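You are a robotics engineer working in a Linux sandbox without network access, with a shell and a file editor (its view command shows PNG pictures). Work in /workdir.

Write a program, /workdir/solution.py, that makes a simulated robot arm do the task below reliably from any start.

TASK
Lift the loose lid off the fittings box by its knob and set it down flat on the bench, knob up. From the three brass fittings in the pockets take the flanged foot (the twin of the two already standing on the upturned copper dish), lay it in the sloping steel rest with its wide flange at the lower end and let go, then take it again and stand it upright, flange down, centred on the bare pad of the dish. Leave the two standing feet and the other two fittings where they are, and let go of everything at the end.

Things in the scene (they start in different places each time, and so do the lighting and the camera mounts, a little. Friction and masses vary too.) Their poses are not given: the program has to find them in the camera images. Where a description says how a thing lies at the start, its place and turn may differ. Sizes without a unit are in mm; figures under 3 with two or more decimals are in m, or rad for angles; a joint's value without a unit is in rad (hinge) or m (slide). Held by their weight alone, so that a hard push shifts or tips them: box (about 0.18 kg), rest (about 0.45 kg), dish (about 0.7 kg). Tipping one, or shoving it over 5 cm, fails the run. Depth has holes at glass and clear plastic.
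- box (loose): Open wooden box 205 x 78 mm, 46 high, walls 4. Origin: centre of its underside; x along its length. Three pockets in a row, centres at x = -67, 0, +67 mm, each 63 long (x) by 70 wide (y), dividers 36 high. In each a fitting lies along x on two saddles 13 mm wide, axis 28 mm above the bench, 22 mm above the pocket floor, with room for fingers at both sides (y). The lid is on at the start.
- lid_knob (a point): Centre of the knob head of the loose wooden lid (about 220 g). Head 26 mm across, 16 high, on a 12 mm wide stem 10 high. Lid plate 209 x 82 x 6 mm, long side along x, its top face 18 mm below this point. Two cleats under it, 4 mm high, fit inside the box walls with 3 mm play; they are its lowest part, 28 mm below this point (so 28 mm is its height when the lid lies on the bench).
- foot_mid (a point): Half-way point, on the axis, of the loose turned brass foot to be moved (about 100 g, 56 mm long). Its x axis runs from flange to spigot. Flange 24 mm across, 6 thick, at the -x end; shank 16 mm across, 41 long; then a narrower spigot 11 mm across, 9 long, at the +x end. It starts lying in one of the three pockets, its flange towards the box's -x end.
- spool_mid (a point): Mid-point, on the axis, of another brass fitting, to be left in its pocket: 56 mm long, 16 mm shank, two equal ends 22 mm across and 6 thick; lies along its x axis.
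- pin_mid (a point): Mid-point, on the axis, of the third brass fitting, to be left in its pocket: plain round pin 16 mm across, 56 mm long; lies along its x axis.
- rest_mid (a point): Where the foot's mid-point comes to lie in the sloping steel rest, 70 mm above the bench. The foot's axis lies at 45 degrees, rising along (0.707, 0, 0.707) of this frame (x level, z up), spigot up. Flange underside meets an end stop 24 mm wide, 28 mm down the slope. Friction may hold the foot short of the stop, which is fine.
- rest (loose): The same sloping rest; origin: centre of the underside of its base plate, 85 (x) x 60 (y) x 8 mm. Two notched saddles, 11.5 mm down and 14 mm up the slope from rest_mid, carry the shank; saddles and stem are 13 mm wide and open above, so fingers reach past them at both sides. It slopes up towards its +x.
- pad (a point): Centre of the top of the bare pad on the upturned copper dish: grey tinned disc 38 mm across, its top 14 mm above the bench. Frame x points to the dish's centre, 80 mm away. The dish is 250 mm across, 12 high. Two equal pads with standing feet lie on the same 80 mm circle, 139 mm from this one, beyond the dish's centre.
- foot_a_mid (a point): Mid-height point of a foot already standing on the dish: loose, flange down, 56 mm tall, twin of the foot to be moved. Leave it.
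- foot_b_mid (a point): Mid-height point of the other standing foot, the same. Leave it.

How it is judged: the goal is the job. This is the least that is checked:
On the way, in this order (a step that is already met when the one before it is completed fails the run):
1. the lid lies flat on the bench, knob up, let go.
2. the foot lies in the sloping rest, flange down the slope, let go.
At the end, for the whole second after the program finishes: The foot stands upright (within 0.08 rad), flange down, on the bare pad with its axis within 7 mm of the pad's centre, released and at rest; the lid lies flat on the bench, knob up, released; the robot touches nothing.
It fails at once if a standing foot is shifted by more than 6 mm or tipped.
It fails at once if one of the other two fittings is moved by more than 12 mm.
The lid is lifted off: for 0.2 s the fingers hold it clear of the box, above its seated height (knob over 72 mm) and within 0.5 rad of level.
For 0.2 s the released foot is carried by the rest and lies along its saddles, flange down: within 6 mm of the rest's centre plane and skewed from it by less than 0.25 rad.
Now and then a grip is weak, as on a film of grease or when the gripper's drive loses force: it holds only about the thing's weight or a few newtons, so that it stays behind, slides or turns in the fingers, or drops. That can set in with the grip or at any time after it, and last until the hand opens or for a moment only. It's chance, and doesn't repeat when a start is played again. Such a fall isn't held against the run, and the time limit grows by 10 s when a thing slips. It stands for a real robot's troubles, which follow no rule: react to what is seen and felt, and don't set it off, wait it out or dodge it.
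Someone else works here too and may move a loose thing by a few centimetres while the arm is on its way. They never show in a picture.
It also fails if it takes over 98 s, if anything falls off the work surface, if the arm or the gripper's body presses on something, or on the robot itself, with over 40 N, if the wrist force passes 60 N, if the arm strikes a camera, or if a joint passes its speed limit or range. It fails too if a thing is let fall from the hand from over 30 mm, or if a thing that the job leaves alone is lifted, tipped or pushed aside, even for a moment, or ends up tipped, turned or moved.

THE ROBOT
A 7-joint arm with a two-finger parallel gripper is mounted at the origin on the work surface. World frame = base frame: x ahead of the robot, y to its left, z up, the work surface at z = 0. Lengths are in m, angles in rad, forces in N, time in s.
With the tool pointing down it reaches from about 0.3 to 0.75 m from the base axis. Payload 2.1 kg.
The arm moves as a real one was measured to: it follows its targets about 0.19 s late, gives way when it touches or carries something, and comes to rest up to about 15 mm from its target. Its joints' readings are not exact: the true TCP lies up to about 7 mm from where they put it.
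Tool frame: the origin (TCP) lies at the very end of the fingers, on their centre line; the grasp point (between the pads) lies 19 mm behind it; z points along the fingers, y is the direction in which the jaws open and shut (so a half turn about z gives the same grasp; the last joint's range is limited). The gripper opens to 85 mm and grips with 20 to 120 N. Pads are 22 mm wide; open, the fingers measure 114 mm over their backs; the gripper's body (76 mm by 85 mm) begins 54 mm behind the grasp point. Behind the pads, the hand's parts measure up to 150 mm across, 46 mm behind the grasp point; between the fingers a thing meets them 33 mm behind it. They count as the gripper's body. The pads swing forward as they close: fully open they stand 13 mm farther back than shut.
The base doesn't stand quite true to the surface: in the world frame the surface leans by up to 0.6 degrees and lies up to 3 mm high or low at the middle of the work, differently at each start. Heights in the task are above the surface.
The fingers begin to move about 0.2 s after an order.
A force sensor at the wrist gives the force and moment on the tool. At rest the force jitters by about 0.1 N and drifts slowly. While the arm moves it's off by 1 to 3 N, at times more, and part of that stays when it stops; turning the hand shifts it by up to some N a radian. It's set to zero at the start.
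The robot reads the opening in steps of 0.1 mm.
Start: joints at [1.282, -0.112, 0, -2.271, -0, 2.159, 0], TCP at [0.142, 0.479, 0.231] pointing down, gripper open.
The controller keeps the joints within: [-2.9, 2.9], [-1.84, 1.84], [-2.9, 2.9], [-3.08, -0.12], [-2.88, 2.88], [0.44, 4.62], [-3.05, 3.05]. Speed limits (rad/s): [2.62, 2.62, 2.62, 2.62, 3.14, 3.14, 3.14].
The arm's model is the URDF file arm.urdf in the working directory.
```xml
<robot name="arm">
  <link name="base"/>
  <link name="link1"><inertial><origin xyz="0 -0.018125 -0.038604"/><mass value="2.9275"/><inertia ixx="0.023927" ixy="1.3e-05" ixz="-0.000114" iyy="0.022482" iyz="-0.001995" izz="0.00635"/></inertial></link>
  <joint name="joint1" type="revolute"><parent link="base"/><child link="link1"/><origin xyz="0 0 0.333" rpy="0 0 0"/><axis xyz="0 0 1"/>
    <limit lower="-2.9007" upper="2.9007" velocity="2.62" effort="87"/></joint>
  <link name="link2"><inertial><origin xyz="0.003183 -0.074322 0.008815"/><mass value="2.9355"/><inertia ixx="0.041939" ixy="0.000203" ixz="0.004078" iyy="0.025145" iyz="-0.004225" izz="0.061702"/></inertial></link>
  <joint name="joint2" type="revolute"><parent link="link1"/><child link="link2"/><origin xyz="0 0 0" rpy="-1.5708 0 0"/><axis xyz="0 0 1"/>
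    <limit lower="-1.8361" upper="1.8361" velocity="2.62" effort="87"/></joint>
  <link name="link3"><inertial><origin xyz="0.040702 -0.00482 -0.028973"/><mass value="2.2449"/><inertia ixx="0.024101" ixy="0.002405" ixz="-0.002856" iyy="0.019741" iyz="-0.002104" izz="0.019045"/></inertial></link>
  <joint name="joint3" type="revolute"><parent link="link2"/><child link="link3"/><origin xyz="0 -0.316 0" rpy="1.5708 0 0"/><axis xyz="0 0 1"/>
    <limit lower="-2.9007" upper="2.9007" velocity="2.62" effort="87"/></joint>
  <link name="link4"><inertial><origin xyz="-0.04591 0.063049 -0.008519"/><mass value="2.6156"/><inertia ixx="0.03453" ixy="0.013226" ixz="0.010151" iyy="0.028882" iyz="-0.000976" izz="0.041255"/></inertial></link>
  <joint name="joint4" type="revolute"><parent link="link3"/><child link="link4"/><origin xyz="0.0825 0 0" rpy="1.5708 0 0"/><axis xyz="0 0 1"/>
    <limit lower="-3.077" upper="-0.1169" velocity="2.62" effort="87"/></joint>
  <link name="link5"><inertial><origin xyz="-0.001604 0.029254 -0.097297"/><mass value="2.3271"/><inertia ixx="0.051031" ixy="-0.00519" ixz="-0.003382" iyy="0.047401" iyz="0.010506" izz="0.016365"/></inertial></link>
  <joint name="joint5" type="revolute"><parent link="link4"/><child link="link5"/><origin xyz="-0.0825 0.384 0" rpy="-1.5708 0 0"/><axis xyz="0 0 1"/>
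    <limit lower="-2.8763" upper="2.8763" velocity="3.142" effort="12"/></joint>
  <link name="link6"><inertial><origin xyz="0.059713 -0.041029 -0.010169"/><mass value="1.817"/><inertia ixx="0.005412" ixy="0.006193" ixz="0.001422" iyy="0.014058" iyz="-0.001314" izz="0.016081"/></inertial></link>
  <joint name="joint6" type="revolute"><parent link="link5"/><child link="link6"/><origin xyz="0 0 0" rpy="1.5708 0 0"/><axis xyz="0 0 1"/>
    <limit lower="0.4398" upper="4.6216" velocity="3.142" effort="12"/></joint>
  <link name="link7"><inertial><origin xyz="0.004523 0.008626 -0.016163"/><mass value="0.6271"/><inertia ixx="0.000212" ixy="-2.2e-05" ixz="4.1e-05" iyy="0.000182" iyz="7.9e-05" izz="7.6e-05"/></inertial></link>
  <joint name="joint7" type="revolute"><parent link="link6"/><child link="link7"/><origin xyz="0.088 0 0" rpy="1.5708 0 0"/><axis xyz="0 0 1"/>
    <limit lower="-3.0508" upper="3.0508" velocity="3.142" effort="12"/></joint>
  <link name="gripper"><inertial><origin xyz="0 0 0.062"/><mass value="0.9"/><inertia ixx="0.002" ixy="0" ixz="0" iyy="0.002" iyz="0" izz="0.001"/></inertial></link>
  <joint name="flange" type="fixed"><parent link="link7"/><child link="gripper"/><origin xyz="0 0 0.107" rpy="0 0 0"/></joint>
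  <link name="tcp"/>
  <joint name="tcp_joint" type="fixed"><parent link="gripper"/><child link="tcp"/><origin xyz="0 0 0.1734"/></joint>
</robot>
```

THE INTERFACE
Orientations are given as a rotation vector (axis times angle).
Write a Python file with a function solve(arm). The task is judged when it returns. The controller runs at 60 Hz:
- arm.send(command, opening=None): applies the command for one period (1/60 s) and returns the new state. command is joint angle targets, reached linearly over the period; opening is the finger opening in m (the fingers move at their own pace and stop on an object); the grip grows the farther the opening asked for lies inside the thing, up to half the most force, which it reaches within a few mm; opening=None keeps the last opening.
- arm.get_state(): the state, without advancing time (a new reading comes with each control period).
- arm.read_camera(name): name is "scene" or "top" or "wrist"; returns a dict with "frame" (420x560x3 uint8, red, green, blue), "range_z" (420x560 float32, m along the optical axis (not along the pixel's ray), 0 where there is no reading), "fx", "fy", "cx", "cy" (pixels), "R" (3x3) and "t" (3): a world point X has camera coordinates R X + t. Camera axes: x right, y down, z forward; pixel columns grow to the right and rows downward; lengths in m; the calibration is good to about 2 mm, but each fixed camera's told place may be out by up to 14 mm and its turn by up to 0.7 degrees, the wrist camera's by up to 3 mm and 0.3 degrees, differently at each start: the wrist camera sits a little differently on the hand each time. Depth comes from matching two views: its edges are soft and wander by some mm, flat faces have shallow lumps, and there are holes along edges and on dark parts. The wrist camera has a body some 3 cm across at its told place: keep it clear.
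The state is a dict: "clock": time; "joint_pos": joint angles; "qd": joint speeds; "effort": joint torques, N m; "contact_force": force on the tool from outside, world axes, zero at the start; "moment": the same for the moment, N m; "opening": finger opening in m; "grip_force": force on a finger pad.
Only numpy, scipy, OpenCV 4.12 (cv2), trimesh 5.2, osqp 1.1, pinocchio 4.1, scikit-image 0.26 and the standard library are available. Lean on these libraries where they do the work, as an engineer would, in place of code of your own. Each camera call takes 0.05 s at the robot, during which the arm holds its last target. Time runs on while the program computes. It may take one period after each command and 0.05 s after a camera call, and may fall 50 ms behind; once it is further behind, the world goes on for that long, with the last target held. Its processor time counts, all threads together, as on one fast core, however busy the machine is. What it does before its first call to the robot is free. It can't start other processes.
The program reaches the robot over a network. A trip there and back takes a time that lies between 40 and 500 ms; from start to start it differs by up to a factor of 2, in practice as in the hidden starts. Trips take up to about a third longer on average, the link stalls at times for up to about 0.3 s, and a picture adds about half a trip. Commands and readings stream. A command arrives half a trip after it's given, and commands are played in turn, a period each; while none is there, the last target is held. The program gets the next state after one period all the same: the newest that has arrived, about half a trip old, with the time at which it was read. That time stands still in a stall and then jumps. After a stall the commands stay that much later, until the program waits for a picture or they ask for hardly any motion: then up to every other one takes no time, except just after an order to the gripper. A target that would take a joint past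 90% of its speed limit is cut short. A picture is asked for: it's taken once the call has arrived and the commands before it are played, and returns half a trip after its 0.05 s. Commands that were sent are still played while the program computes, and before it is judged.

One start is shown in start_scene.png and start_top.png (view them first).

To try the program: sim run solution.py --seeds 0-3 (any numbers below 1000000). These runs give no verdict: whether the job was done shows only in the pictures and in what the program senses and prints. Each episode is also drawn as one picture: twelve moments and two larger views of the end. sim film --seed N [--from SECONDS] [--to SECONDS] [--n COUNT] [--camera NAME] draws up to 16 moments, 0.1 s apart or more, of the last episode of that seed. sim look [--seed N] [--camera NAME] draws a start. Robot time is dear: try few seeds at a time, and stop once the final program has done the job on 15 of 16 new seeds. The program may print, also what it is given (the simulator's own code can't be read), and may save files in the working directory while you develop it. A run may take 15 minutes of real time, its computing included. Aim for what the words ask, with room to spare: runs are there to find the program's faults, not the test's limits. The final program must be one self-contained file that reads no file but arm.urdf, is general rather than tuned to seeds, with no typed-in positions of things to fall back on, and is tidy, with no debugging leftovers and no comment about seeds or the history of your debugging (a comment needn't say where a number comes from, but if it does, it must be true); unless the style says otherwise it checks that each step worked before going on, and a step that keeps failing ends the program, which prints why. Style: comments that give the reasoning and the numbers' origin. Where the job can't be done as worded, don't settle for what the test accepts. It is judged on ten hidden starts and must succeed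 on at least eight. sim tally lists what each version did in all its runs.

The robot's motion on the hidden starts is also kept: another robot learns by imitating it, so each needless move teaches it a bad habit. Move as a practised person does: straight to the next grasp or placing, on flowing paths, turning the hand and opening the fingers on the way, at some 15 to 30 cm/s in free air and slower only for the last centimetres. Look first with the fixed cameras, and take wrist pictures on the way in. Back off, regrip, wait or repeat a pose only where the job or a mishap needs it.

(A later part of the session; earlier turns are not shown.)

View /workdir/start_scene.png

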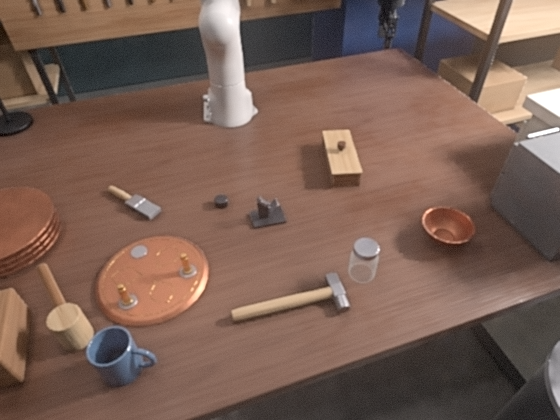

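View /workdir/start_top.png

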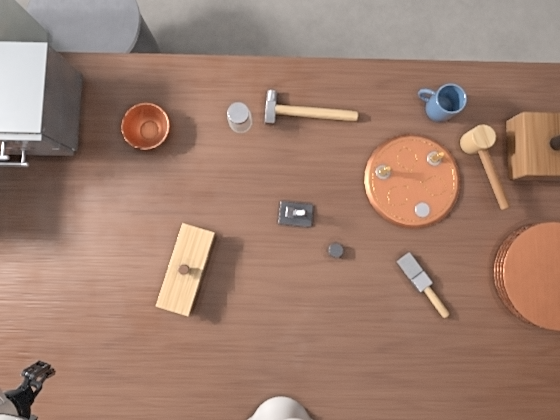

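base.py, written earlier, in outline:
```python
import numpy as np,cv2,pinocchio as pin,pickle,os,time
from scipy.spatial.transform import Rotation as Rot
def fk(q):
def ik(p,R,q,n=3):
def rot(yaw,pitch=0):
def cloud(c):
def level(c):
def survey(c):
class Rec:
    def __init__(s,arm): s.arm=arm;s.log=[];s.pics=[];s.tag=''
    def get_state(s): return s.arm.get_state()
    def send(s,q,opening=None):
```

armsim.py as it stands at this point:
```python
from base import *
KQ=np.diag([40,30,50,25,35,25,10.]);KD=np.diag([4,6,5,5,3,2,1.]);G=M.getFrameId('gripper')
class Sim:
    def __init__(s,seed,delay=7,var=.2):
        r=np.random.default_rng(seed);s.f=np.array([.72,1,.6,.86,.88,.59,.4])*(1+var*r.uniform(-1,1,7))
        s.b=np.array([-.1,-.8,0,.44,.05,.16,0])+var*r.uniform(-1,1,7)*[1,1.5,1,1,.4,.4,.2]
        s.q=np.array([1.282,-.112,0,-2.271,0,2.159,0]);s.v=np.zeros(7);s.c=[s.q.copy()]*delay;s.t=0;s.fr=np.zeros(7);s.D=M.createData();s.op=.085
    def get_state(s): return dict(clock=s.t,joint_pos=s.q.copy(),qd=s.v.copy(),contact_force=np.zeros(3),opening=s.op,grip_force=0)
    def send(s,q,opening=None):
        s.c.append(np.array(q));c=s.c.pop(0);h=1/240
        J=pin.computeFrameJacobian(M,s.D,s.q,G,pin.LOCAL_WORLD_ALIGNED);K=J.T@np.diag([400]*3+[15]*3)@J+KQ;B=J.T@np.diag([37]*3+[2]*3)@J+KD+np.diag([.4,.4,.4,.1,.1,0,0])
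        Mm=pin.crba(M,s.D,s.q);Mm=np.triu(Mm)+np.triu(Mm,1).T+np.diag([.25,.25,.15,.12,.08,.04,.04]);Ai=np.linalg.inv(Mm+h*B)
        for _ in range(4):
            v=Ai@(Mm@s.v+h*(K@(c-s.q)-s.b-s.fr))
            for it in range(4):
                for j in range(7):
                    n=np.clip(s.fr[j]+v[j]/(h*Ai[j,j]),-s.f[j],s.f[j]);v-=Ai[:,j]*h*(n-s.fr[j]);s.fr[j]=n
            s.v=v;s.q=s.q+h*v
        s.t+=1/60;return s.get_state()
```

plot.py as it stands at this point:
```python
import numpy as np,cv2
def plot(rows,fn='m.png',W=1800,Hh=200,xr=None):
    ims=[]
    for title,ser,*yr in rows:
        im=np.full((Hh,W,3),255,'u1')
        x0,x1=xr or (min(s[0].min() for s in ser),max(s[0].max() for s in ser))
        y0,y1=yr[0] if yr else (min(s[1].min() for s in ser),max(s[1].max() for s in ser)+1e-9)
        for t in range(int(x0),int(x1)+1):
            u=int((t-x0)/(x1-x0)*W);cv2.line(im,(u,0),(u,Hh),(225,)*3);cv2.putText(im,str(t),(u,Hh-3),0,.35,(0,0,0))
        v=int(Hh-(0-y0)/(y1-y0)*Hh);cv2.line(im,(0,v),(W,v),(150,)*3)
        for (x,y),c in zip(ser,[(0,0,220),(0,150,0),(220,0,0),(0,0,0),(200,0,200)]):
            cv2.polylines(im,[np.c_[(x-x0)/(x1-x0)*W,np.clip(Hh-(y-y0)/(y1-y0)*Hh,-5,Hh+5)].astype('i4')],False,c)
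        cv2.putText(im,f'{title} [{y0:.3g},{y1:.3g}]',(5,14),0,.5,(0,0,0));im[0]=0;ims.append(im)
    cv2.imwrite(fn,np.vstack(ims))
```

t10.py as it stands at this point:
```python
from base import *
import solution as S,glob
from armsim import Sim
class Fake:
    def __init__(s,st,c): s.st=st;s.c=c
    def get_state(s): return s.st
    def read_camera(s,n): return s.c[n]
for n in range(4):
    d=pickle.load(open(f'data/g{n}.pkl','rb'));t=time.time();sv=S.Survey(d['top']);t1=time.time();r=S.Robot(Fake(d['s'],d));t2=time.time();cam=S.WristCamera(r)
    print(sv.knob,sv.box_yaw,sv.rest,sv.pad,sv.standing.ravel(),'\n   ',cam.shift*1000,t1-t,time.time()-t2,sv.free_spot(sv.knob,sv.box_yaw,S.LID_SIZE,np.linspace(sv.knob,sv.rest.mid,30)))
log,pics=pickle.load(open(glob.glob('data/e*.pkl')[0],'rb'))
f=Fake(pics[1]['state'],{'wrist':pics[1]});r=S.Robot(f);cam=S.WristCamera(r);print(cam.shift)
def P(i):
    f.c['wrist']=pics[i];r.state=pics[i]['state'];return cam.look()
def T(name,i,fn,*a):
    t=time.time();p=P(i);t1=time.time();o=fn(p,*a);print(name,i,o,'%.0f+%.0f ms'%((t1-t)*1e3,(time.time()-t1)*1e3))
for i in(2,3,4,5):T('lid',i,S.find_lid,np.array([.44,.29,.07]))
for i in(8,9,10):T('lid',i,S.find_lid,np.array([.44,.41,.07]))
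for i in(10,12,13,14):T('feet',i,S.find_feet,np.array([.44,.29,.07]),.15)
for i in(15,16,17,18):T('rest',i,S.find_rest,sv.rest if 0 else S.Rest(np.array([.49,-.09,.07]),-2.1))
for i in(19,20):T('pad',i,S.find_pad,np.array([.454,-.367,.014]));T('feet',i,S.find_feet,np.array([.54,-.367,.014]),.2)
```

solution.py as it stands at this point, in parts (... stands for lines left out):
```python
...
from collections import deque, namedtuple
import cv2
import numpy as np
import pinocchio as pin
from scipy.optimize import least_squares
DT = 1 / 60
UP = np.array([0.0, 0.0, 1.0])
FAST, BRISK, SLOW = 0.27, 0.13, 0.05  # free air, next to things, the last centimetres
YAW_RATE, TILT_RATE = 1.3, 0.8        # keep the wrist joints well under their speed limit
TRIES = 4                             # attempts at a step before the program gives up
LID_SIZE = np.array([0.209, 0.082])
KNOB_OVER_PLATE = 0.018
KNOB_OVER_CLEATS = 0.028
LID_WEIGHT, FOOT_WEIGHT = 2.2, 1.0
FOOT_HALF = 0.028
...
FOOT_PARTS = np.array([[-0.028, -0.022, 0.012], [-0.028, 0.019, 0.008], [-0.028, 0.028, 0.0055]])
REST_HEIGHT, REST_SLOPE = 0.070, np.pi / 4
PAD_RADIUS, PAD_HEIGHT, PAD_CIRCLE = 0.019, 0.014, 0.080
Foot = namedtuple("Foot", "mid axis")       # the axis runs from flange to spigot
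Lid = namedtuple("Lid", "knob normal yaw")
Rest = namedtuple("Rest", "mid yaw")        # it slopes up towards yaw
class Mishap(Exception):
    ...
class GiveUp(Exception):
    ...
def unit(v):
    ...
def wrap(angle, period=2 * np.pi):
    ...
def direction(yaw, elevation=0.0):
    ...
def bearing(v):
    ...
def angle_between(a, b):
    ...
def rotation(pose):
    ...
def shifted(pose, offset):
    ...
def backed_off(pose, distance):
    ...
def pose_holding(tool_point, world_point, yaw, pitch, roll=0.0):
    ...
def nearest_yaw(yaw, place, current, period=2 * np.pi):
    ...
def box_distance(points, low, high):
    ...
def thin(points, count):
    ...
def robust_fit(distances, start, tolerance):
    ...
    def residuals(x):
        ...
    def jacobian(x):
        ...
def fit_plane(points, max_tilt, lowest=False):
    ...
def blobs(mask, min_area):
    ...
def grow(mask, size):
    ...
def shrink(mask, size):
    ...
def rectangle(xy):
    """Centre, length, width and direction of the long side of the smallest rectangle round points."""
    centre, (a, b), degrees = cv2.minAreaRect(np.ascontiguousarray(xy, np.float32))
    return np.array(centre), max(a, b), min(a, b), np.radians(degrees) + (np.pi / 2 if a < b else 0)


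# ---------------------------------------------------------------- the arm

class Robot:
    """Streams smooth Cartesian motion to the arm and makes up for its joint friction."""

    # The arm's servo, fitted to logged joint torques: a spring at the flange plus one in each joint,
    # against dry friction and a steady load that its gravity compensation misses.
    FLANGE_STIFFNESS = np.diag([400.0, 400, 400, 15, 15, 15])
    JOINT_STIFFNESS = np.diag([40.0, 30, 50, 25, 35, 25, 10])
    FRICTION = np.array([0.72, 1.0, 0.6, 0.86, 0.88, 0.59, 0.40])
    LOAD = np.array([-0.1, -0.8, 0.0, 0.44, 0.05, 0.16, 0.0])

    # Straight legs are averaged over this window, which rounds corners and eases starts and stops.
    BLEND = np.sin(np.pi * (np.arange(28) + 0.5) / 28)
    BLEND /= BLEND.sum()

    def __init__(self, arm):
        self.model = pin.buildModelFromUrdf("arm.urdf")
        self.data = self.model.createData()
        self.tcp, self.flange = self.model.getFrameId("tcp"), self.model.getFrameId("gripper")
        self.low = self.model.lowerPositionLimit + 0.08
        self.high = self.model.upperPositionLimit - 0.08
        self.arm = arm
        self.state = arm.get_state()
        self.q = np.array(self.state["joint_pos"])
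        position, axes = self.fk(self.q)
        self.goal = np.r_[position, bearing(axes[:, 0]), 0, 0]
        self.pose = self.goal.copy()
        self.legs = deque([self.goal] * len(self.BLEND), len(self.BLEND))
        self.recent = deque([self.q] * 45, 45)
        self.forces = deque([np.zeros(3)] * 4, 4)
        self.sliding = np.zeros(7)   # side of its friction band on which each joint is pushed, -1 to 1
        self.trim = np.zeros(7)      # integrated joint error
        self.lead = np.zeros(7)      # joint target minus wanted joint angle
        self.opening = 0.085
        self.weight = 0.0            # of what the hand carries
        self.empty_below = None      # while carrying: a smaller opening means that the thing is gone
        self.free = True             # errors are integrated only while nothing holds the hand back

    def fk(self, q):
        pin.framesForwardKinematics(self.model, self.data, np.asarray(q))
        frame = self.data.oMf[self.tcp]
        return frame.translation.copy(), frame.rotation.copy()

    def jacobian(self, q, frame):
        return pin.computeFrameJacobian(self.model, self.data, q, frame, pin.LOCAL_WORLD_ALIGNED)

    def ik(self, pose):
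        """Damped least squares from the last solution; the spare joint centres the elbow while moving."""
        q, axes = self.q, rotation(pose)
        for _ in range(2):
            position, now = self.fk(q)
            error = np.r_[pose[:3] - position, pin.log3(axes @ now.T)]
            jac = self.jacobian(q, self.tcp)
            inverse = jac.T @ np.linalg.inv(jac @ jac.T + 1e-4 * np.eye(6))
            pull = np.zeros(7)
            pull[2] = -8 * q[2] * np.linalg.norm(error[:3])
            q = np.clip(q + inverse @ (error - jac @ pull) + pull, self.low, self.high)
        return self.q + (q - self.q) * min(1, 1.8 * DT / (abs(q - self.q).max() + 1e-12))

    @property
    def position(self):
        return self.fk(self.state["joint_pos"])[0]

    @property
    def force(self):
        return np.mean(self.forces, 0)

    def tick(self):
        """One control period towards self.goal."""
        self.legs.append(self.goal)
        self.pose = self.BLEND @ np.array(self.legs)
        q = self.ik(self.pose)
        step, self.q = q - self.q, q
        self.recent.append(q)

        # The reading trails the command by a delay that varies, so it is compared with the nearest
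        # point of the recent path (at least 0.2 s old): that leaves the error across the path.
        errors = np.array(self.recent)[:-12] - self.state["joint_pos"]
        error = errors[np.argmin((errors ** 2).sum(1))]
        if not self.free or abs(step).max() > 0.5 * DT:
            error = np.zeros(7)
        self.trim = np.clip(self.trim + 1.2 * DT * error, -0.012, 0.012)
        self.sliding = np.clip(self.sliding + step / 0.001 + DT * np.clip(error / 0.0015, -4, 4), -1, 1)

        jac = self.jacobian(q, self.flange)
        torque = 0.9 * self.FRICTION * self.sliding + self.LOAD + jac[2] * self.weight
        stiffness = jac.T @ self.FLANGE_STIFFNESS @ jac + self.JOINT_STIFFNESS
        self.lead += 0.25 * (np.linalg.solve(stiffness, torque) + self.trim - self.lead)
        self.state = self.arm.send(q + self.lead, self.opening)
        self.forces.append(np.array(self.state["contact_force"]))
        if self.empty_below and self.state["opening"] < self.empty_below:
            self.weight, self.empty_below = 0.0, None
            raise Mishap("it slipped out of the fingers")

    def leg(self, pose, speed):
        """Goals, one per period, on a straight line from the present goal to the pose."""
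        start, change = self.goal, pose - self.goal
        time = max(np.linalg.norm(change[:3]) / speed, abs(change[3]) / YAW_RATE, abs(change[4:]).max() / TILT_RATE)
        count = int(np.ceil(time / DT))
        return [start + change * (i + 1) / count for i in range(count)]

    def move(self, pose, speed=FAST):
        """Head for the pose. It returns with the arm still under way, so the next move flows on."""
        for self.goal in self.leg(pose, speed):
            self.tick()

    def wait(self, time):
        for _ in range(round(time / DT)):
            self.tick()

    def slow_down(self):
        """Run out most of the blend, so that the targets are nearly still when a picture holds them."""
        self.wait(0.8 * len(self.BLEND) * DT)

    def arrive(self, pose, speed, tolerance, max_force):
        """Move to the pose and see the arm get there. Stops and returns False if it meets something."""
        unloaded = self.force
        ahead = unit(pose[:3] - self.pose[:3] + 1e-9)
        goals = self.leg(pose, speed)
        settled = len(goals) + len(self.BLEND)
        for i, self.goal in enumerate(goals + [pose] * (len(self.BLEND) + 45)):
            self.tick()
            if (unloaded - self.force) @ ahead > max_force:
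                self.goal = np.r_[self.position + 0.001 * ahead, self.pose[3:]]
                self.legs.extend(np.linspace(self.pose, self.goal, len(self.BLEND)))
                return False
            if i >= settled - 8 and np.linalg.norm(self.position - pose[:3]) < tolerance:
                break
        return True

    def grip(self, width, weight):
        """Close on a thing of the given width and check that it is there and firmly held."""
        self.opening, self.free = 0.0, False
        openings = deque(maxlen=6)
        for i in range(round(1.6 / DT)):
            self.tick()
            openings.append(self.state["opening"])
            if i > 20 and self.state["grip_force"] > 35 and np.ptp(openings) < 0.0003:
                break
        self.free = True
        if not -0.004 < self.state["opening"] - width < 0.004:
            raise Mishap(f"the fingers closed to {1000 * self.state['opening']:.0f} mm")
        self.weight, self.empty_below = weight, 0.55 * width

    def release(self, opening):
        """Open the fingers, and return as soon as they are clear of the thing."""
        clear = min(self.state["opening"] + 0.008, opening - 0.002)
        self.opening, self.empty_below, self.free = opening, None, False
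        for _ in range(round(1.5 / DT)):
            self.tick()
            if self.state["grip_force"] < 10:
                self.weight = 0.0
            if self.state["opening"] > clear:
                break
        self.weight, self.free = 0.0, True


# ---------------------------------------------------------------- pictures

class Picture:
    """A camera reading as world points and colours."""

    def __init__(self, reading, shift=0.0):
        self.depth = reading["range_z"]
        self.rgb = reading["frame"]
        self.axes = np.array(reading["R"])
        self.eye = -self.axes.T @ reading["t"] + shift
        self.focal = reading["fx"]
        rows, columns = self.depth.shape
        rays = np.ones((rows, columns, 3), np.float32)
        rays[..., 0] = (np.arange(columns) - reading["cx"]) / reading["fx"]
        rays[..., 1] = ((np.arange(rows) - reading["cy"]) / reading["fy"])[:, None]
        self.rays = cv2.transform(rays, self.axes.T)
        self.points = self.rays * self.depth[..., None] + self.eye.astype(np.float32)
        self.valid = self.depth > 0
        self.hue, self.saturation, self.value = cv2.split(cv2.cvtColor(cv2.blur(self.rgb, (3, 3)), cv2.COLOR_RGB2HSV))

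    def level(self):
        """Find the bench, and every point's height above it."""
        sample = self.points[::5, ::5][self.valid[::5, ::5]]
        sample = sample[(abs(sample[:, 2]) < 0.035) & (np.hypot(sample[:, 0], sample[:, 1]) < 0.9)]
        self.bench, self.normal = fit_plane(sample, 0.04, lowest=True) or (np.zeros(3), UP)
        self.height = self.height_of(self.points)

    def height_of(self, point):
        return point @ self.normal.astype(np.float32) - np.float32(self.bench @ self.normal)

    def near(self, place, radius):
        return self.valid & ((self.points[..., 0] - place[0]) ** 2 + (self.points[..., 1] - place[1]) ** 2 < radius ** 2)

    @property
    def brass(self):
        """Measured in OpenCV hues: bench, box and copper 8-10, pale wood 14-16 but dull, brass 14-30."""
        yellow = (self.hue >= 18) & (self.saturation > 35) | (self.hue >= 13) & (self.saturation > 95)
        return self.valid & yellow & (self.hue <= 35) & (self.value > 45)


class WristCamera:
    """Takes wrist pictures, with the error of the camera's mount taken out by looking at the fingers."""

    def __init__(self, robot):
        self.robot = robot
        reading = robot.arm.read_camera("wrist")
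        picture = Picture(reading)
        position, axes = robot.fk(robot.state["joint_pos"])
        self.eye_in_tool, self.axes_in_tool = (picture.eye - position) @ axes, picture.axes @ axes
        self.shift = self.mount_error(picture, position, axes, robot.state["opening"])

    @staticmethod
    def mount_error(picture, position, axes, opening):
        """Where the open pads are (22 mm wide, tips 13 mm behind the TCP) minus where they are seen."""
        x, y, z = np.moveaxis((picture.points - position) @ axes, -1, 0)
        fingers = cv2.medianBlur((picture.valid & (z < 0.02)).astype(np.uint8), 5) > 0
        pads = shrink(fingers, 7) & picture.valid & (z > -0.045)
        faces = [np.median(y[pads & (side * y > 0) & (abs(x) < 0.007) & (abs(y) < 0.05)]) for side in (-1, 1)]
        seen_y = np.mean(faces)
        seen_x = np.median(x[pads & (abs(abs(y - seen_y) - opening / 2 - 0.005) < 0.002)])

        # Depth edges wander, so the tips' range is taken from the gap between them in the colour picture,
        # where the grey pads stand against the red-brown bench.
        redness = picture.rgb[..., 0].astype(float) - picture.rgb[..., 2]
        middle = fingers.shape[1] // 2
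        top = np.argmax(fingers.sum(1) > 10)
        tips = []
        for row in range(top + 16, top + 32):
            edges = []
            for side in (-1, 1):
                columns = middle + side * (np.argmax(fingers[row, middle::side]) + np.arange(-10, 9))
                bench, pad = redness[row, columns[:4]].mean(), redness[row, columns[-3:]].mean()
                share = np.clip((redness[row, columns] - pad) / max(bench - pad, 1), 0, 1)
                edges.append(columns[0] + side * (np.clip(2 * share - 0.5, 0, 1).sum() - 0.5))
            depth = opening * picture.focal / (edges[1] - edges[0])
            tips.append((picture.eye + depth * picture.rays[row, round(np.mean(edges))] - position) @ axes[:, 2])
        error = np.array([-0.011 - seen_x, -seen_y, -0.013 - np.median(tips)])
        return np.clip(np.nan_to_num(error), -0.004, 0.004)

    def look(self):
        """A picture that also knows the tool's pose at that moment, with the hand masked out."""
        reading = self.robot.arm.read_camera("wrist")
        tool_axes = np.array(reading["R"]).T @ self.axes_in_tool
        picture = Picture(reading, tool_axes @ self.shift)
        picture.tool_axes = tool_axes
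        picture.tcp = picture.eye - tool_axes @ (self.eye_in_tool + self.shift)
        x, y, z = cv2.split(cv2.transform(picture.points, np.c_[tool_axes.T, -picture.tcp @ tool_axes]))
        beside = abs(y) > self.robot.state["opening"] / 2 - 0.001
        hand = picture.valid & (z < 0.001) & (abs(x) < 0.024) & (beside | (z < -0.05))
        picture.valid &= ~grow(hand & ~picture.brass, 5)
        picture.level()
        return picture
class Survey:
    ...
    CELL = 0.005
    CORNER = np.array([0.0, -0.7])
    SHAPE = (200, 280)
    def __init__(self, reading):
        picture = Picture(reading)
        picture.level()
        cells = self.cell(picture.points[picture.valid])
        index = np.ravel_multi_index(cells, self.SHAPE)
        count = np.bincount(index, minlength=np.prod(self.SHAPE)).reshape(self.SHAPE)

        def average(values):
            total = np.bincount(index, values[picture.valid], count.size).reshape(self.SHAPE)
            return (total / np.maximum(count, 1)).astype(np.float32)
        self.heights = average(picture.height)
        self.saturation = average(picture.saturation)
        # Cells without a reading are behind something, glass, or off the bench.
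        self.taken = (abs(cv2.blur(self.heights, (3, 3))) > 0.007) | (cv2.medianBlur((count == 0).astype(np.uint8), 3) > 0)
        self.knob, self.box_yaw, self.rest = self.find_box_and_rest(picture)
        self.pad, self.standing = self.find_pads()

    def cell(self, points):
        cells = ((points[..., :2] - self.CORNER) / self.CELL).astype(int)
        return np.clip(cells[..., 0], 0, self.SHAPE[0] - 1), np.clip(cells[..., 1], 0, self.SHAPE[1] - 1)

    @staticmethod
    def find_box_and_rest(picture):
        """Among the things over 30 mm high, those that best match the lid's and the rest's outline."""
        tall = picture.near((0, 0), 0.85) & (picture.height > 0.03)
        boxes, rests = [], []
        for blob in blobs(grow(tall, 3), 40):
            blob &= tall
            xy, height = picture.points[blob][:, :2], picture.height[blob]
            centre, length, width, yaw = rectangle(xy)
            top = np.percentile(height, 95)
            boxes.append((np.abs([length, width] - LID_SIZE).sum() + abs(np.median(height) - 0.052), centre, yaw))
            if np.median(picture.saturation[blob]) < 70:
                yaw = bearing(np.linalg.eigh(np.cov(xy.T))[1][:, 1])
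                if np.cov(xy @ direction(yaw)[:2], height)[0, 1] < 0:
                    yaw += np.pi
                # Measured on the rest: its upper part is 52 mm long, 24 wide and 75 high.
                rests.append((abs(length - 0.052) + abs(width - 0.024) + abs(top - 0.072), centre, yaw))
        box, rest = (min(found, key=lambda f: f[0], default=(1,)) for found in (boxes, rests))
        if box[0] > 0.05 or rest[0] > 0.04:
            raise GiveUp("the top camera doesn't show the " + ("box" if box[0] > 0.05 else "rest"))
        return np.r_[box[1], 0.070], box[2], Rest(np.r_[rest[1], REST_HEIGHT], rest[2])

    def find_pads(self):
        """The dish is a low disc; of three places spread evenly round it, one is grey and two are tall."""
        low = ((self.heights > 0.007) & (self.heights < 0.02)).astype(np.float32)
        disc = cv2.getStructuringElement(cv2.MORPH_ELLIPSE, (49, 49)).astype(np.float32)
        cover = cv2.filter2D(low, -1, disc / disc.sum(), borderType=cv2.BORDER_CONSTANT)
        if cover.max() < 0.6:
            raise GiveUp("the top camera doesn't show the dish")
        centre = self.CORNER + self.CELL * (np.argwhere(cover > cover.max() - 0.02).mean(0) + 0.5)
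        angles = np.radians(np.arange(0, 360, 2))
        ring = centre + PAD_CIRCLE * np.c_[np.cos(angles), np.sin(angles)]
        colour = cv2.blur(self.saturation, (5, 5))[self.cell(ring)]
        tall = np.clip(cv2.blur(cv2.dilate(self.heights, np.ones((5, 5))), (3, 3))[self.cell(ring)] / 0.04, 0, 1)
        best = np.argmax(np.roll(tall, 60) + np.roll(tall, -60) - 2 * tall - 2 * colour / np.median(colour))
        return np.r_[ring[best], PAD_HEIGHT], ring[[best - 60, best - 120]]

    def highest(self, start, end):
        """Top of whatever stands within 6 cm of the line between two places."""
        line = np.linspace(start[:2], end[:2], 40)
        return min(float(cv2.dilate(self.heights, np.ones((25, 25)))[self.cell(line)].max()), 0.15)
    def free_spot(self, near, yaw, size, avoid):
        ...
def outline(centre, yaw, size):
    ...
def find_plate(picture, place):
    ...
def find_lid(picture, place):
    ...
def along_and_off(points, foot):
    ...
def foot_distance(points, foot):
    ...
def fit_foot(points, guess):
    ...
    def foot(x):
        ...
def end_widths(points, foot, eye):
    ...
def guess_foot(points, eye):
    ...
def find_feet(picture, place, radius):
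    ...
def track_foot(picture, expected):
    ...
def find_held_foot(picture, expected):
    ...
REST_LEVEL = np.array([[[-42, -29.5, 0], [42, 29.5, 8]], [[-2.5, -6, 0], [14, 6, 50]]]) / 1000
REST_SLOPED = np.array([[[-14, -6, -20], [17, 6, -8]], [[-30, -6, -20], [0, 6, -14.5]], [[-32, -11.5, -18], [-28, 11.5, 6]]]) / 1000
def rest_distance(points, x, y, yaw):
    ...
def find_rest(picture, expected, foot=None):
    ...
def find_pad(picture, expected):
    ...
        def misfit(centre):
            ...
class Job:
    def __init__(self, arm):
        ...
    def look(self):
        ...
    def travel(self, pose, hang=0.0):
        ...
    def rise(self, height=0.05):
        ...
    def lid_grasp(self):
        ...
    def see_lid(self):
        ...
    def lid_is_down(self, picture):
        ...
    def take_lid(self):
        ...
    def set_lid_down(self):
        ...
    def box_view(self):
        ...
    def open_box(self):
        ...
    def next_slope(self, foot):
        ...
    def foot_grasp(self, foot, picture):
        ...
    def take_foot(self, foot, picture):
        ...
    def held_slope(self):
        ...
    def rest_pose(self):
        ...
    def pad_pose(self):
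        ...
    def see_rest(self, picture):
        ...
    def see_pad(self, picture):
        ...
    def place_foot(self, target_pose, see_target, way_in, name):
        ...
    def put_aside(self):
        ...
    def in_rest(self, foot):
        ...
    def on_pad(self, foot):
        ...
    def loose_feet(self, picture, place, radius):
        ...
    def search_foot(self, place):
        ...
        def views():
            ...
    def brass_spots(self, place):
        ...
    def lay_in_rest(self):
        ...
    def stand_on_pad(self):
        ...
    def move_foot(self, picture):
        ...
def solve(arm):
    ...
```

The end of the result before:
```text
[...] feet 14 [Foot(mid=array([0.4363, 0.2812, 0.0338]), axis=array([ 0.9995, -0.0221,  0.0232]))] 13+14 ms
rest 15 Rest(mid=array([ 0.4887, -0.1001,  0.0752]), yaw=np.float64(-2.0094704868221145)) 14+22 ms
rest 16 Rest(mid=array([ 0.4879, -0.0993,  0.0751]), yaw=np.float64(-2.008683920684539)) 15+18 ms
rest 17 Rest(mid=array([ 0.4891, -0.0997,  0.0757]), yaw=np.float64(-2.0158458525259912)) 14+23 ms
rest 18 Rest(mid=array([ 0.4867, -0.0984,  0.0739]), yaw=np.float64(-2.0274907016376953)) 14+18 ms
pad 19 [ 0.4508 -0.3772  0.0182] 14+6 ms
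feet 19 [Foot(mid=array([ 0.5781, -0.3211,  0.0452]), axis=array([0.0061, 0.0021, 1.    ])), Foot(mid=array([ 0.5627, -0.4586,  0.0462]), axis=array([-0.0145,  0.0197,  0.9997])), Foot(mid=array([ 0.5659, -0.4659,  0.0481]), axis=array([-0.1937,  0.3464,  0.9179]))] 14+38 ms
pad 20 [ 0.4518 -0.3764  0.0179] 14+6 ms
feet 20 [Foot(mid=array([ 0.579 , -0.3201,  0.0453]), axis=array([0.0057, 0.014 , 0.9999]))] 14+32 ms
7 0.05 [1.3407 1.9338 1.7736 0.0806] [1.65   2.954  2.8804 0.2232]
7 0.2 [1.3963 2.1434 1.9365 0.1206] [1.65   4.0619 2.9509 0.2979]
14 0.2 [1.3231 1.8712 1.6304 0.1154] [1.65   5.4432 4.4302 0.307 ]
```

```bash
cd /workdir; python3 - <<'E'
import re
s=open('solution.py').read()
a=s.index("        self.knob, self.box_yaw, self.rest = self.find_box");b=s.index("        self.pad, self.standing")
s=s[:a]+"        self.knob, self.box_yaw = self.find_box(picture)\n        self.rest = self.find_rest(picture)\n"+s[b:]
a=s.index("    @staticmethod\n    def find_box_and_rest");b=s.index("    def find_pads")
s=s[:a]+'''    @staticmethod
    def find_box(picture):
        """The broad face about 52 mm high that has the lid's outline."""
        lid_high = picture.near((0, 0), 0.9) & (picture.height > 0.042) & (picture.height < 0.085)
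        lid_high = cv2.medianBlur(lid_high.astype(np.uint8), 3) > 0
        found = []
        for blob in blobs(grow(shrink(lid_high, 13), 13), 1000):
            centre, length, width, yaw = rectangle(picture.points[blob & picture.valid][:, :2])
            misfit = np.abs([length, width] - LID_SIZE).sum() + 2 * abs(np.median(picture.height[blob]) - 0.052)
            found.append((misfit, centre, yaw))
        misfit, centre, yaw = min(found, key=lambda f: f[0], default=(1, 0, 0))
        if misfit > 0.06:
            raise GiveUp("the top camera doesn't show the box")
        return np.r_[centre, 0.070], yaw

    @staticmethod
    def find_rest(picture):
        """A small, tall, sloping thing (measured: 52 x 24 mm, 75 high) on a low grey plate."""
        tall = picture.near((0, 0), 0.85) & (picture.height > 0.03)
        plate = (picture.saturation < 0.6 * np.median(picture.saturation)) & (picture.height < 0.016)
        found = []
        for blob in blobs(grow(tall, 3), 40):
            xy, height = picture.points[blob & tall][:, :2], picture.height[blob & tall]
            centre, length, width, _ = rectangle(xy)
            misfit = abs(length - 0.052) + abs(width - 0.024) + abs(np.percentile(height, 95) - 0.072)
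            if misfit < 0.05:
                yaw = bearing(np.linalg.eigh(np.cov(xy.T))[1][:, 1])
                if np.cov(xy @ direction(yaw)[:2], height)[0, 1] < 0:
                    yaw += np.pi
                found.append((misfit - 0.1 * plate[picture.near(centre, 0.04)].mean(), centre, wrap(yaw)))
        if not found:
            raise GiveUp("the top camera doesn't show the rest")
        _, centre, yaw = min(found, key=lambda f: f[0])
        return Rest(np.r_[centre, REST_HEIGHT], yaw)

'''+s[b:]
open('solution.py','w').write(s)
E
python3 t10.py | head -8
cat > t12.py <<'E'
from base import *
import solution as S,glob
from armsim import Sim
from plot import plot
a=Sim(1,7,.05);r=S.Robot(a);L=[]
o=r.tick
def tick(): o();L.append(np.r_[a.t,r.position-r.pose[:3],r.sliding,r.trim,a.q-r.q])
r.tick=tick
for pose in ([.55,.3,.025,0,-.39,0],[.55,0,.07,-1.57,.39,0]):
    pose=np.array(pose);r.move(S.backed_off(pose,.06));r.slow_down();r.move(S.backed_off(pose,.015),S.BRISK);r.slow_down();r.arrive(pose,.035,.0015,5);r.wait(1.5)
L=np.array(L);t=L[:,0]
plot([('e',[(t,L[:,k]) for k in(1,2,3)],(-.006,.006))]+[(f'j{j+1}',[(t,L[:,4+j]*.01),(t,L[:,11+j]),(t,L[:,18+j])],(-.012,.012)) for j in range(7)])
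log,pics=pickle.load(open(glob.glob('data/e*.pkl')[0],'rb'))
for l in log:
    if 5.7<l[2]['clock']<5.9: print(l[2]['clock'],fk(l[2]['joint_pos'])[0],l[2]['contact_force'][2])
E
python3 t12.py
```

View /workdir/m.png

```text
[0.4071 0.2928 0.07  ] 0.048667508738165104 Rest(mid=array([0.6225, 0.0861, 0.07  ]), yaw=np.float64(-0.992505498230857)) [ 0.3961 -0.2803  0.014 ] [ 0.5136 -0.2069  0.5185 -0.3453] 
    [ 0.7884 -0.803   2.6411] 0.057486772537231445 0.023551464080810547 [0.3371 0.1528]
[0.5656 0.2815 0.07  ] 3.0979355869981786 Rest(mid=array([0.6407, 0.0955, 0.07  ]), yaw=np.float64(-1.2536476746754062)) [ 0.4753 -0.3643  0.014 ] [ 0.5403 -0.2419  0.6138 -0.3594] 
    [-1.164  -3.0565  1.6499] 0.05124711990356445 0.017049789428710938 [0.5456 0.4315]
[0.6131 0.3185 0.07  ] 3.00275194595182 Rest(mid=array([ 0.5812, -0.0713,  0.07  ]), yaw=np.float64(-1.8660730587183831)) [ 0.6215 -0.3026  0.014 ] [ 0.7547 -0.2644  0.7212 -0.3988] 
    [-1.4541 -0.6798  0.7732] 0.05421161651611328 0.018398523330688477 [0.5031 0.4785]
[0.4423 0.2866 0.07  ] 3.1120976118849475 Rest(mid=array([ 0.4898, -0.0907,  0.07  ]), yaw=np.float64(-2.1943788832587856)) [ 0.4537 -0.3661  0.014 ] [ 0.5839 -0.3187  0.5599 -0.4552] 
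    [-0.8083 -0.0141  2.2783] 0.05383706092834473 0.01913762092590332 [0.4423 0.4366]
5.7083 [0.434  0.2824 0.0613] 0.05558161125724004
5.725 [0.4339 0.2823 0.0603] 0.07402268536484369
5.7417 [0.4338 0.2823 0.0593] 0.18222677907771878
5.7583 [0.4338 0.2823 0.0585] -0.3562021978194638
5.775 [0.4337 0.2822 0.0578] -0.2477009019543595
5.7917 [0.4337 0.2822 0.0571] 2.9580830126436086
5.8083 [0.4338 0.2824 0.0568] 16.11400207794351
5.825 [0.4339 0.2825 0.0569] 3.955323728803327
5.8417 [0.4341 0.2827 0.0571] 0.6089350902334512
5.8583 [0.4342 0.2827 0.0571] 0.32202238246977954
5.875 [0.4342 0.2828 0.0571] 0.209000098953931
5.8917 [0.4342 0.2828 0.0571] 0.7082565796774255
```

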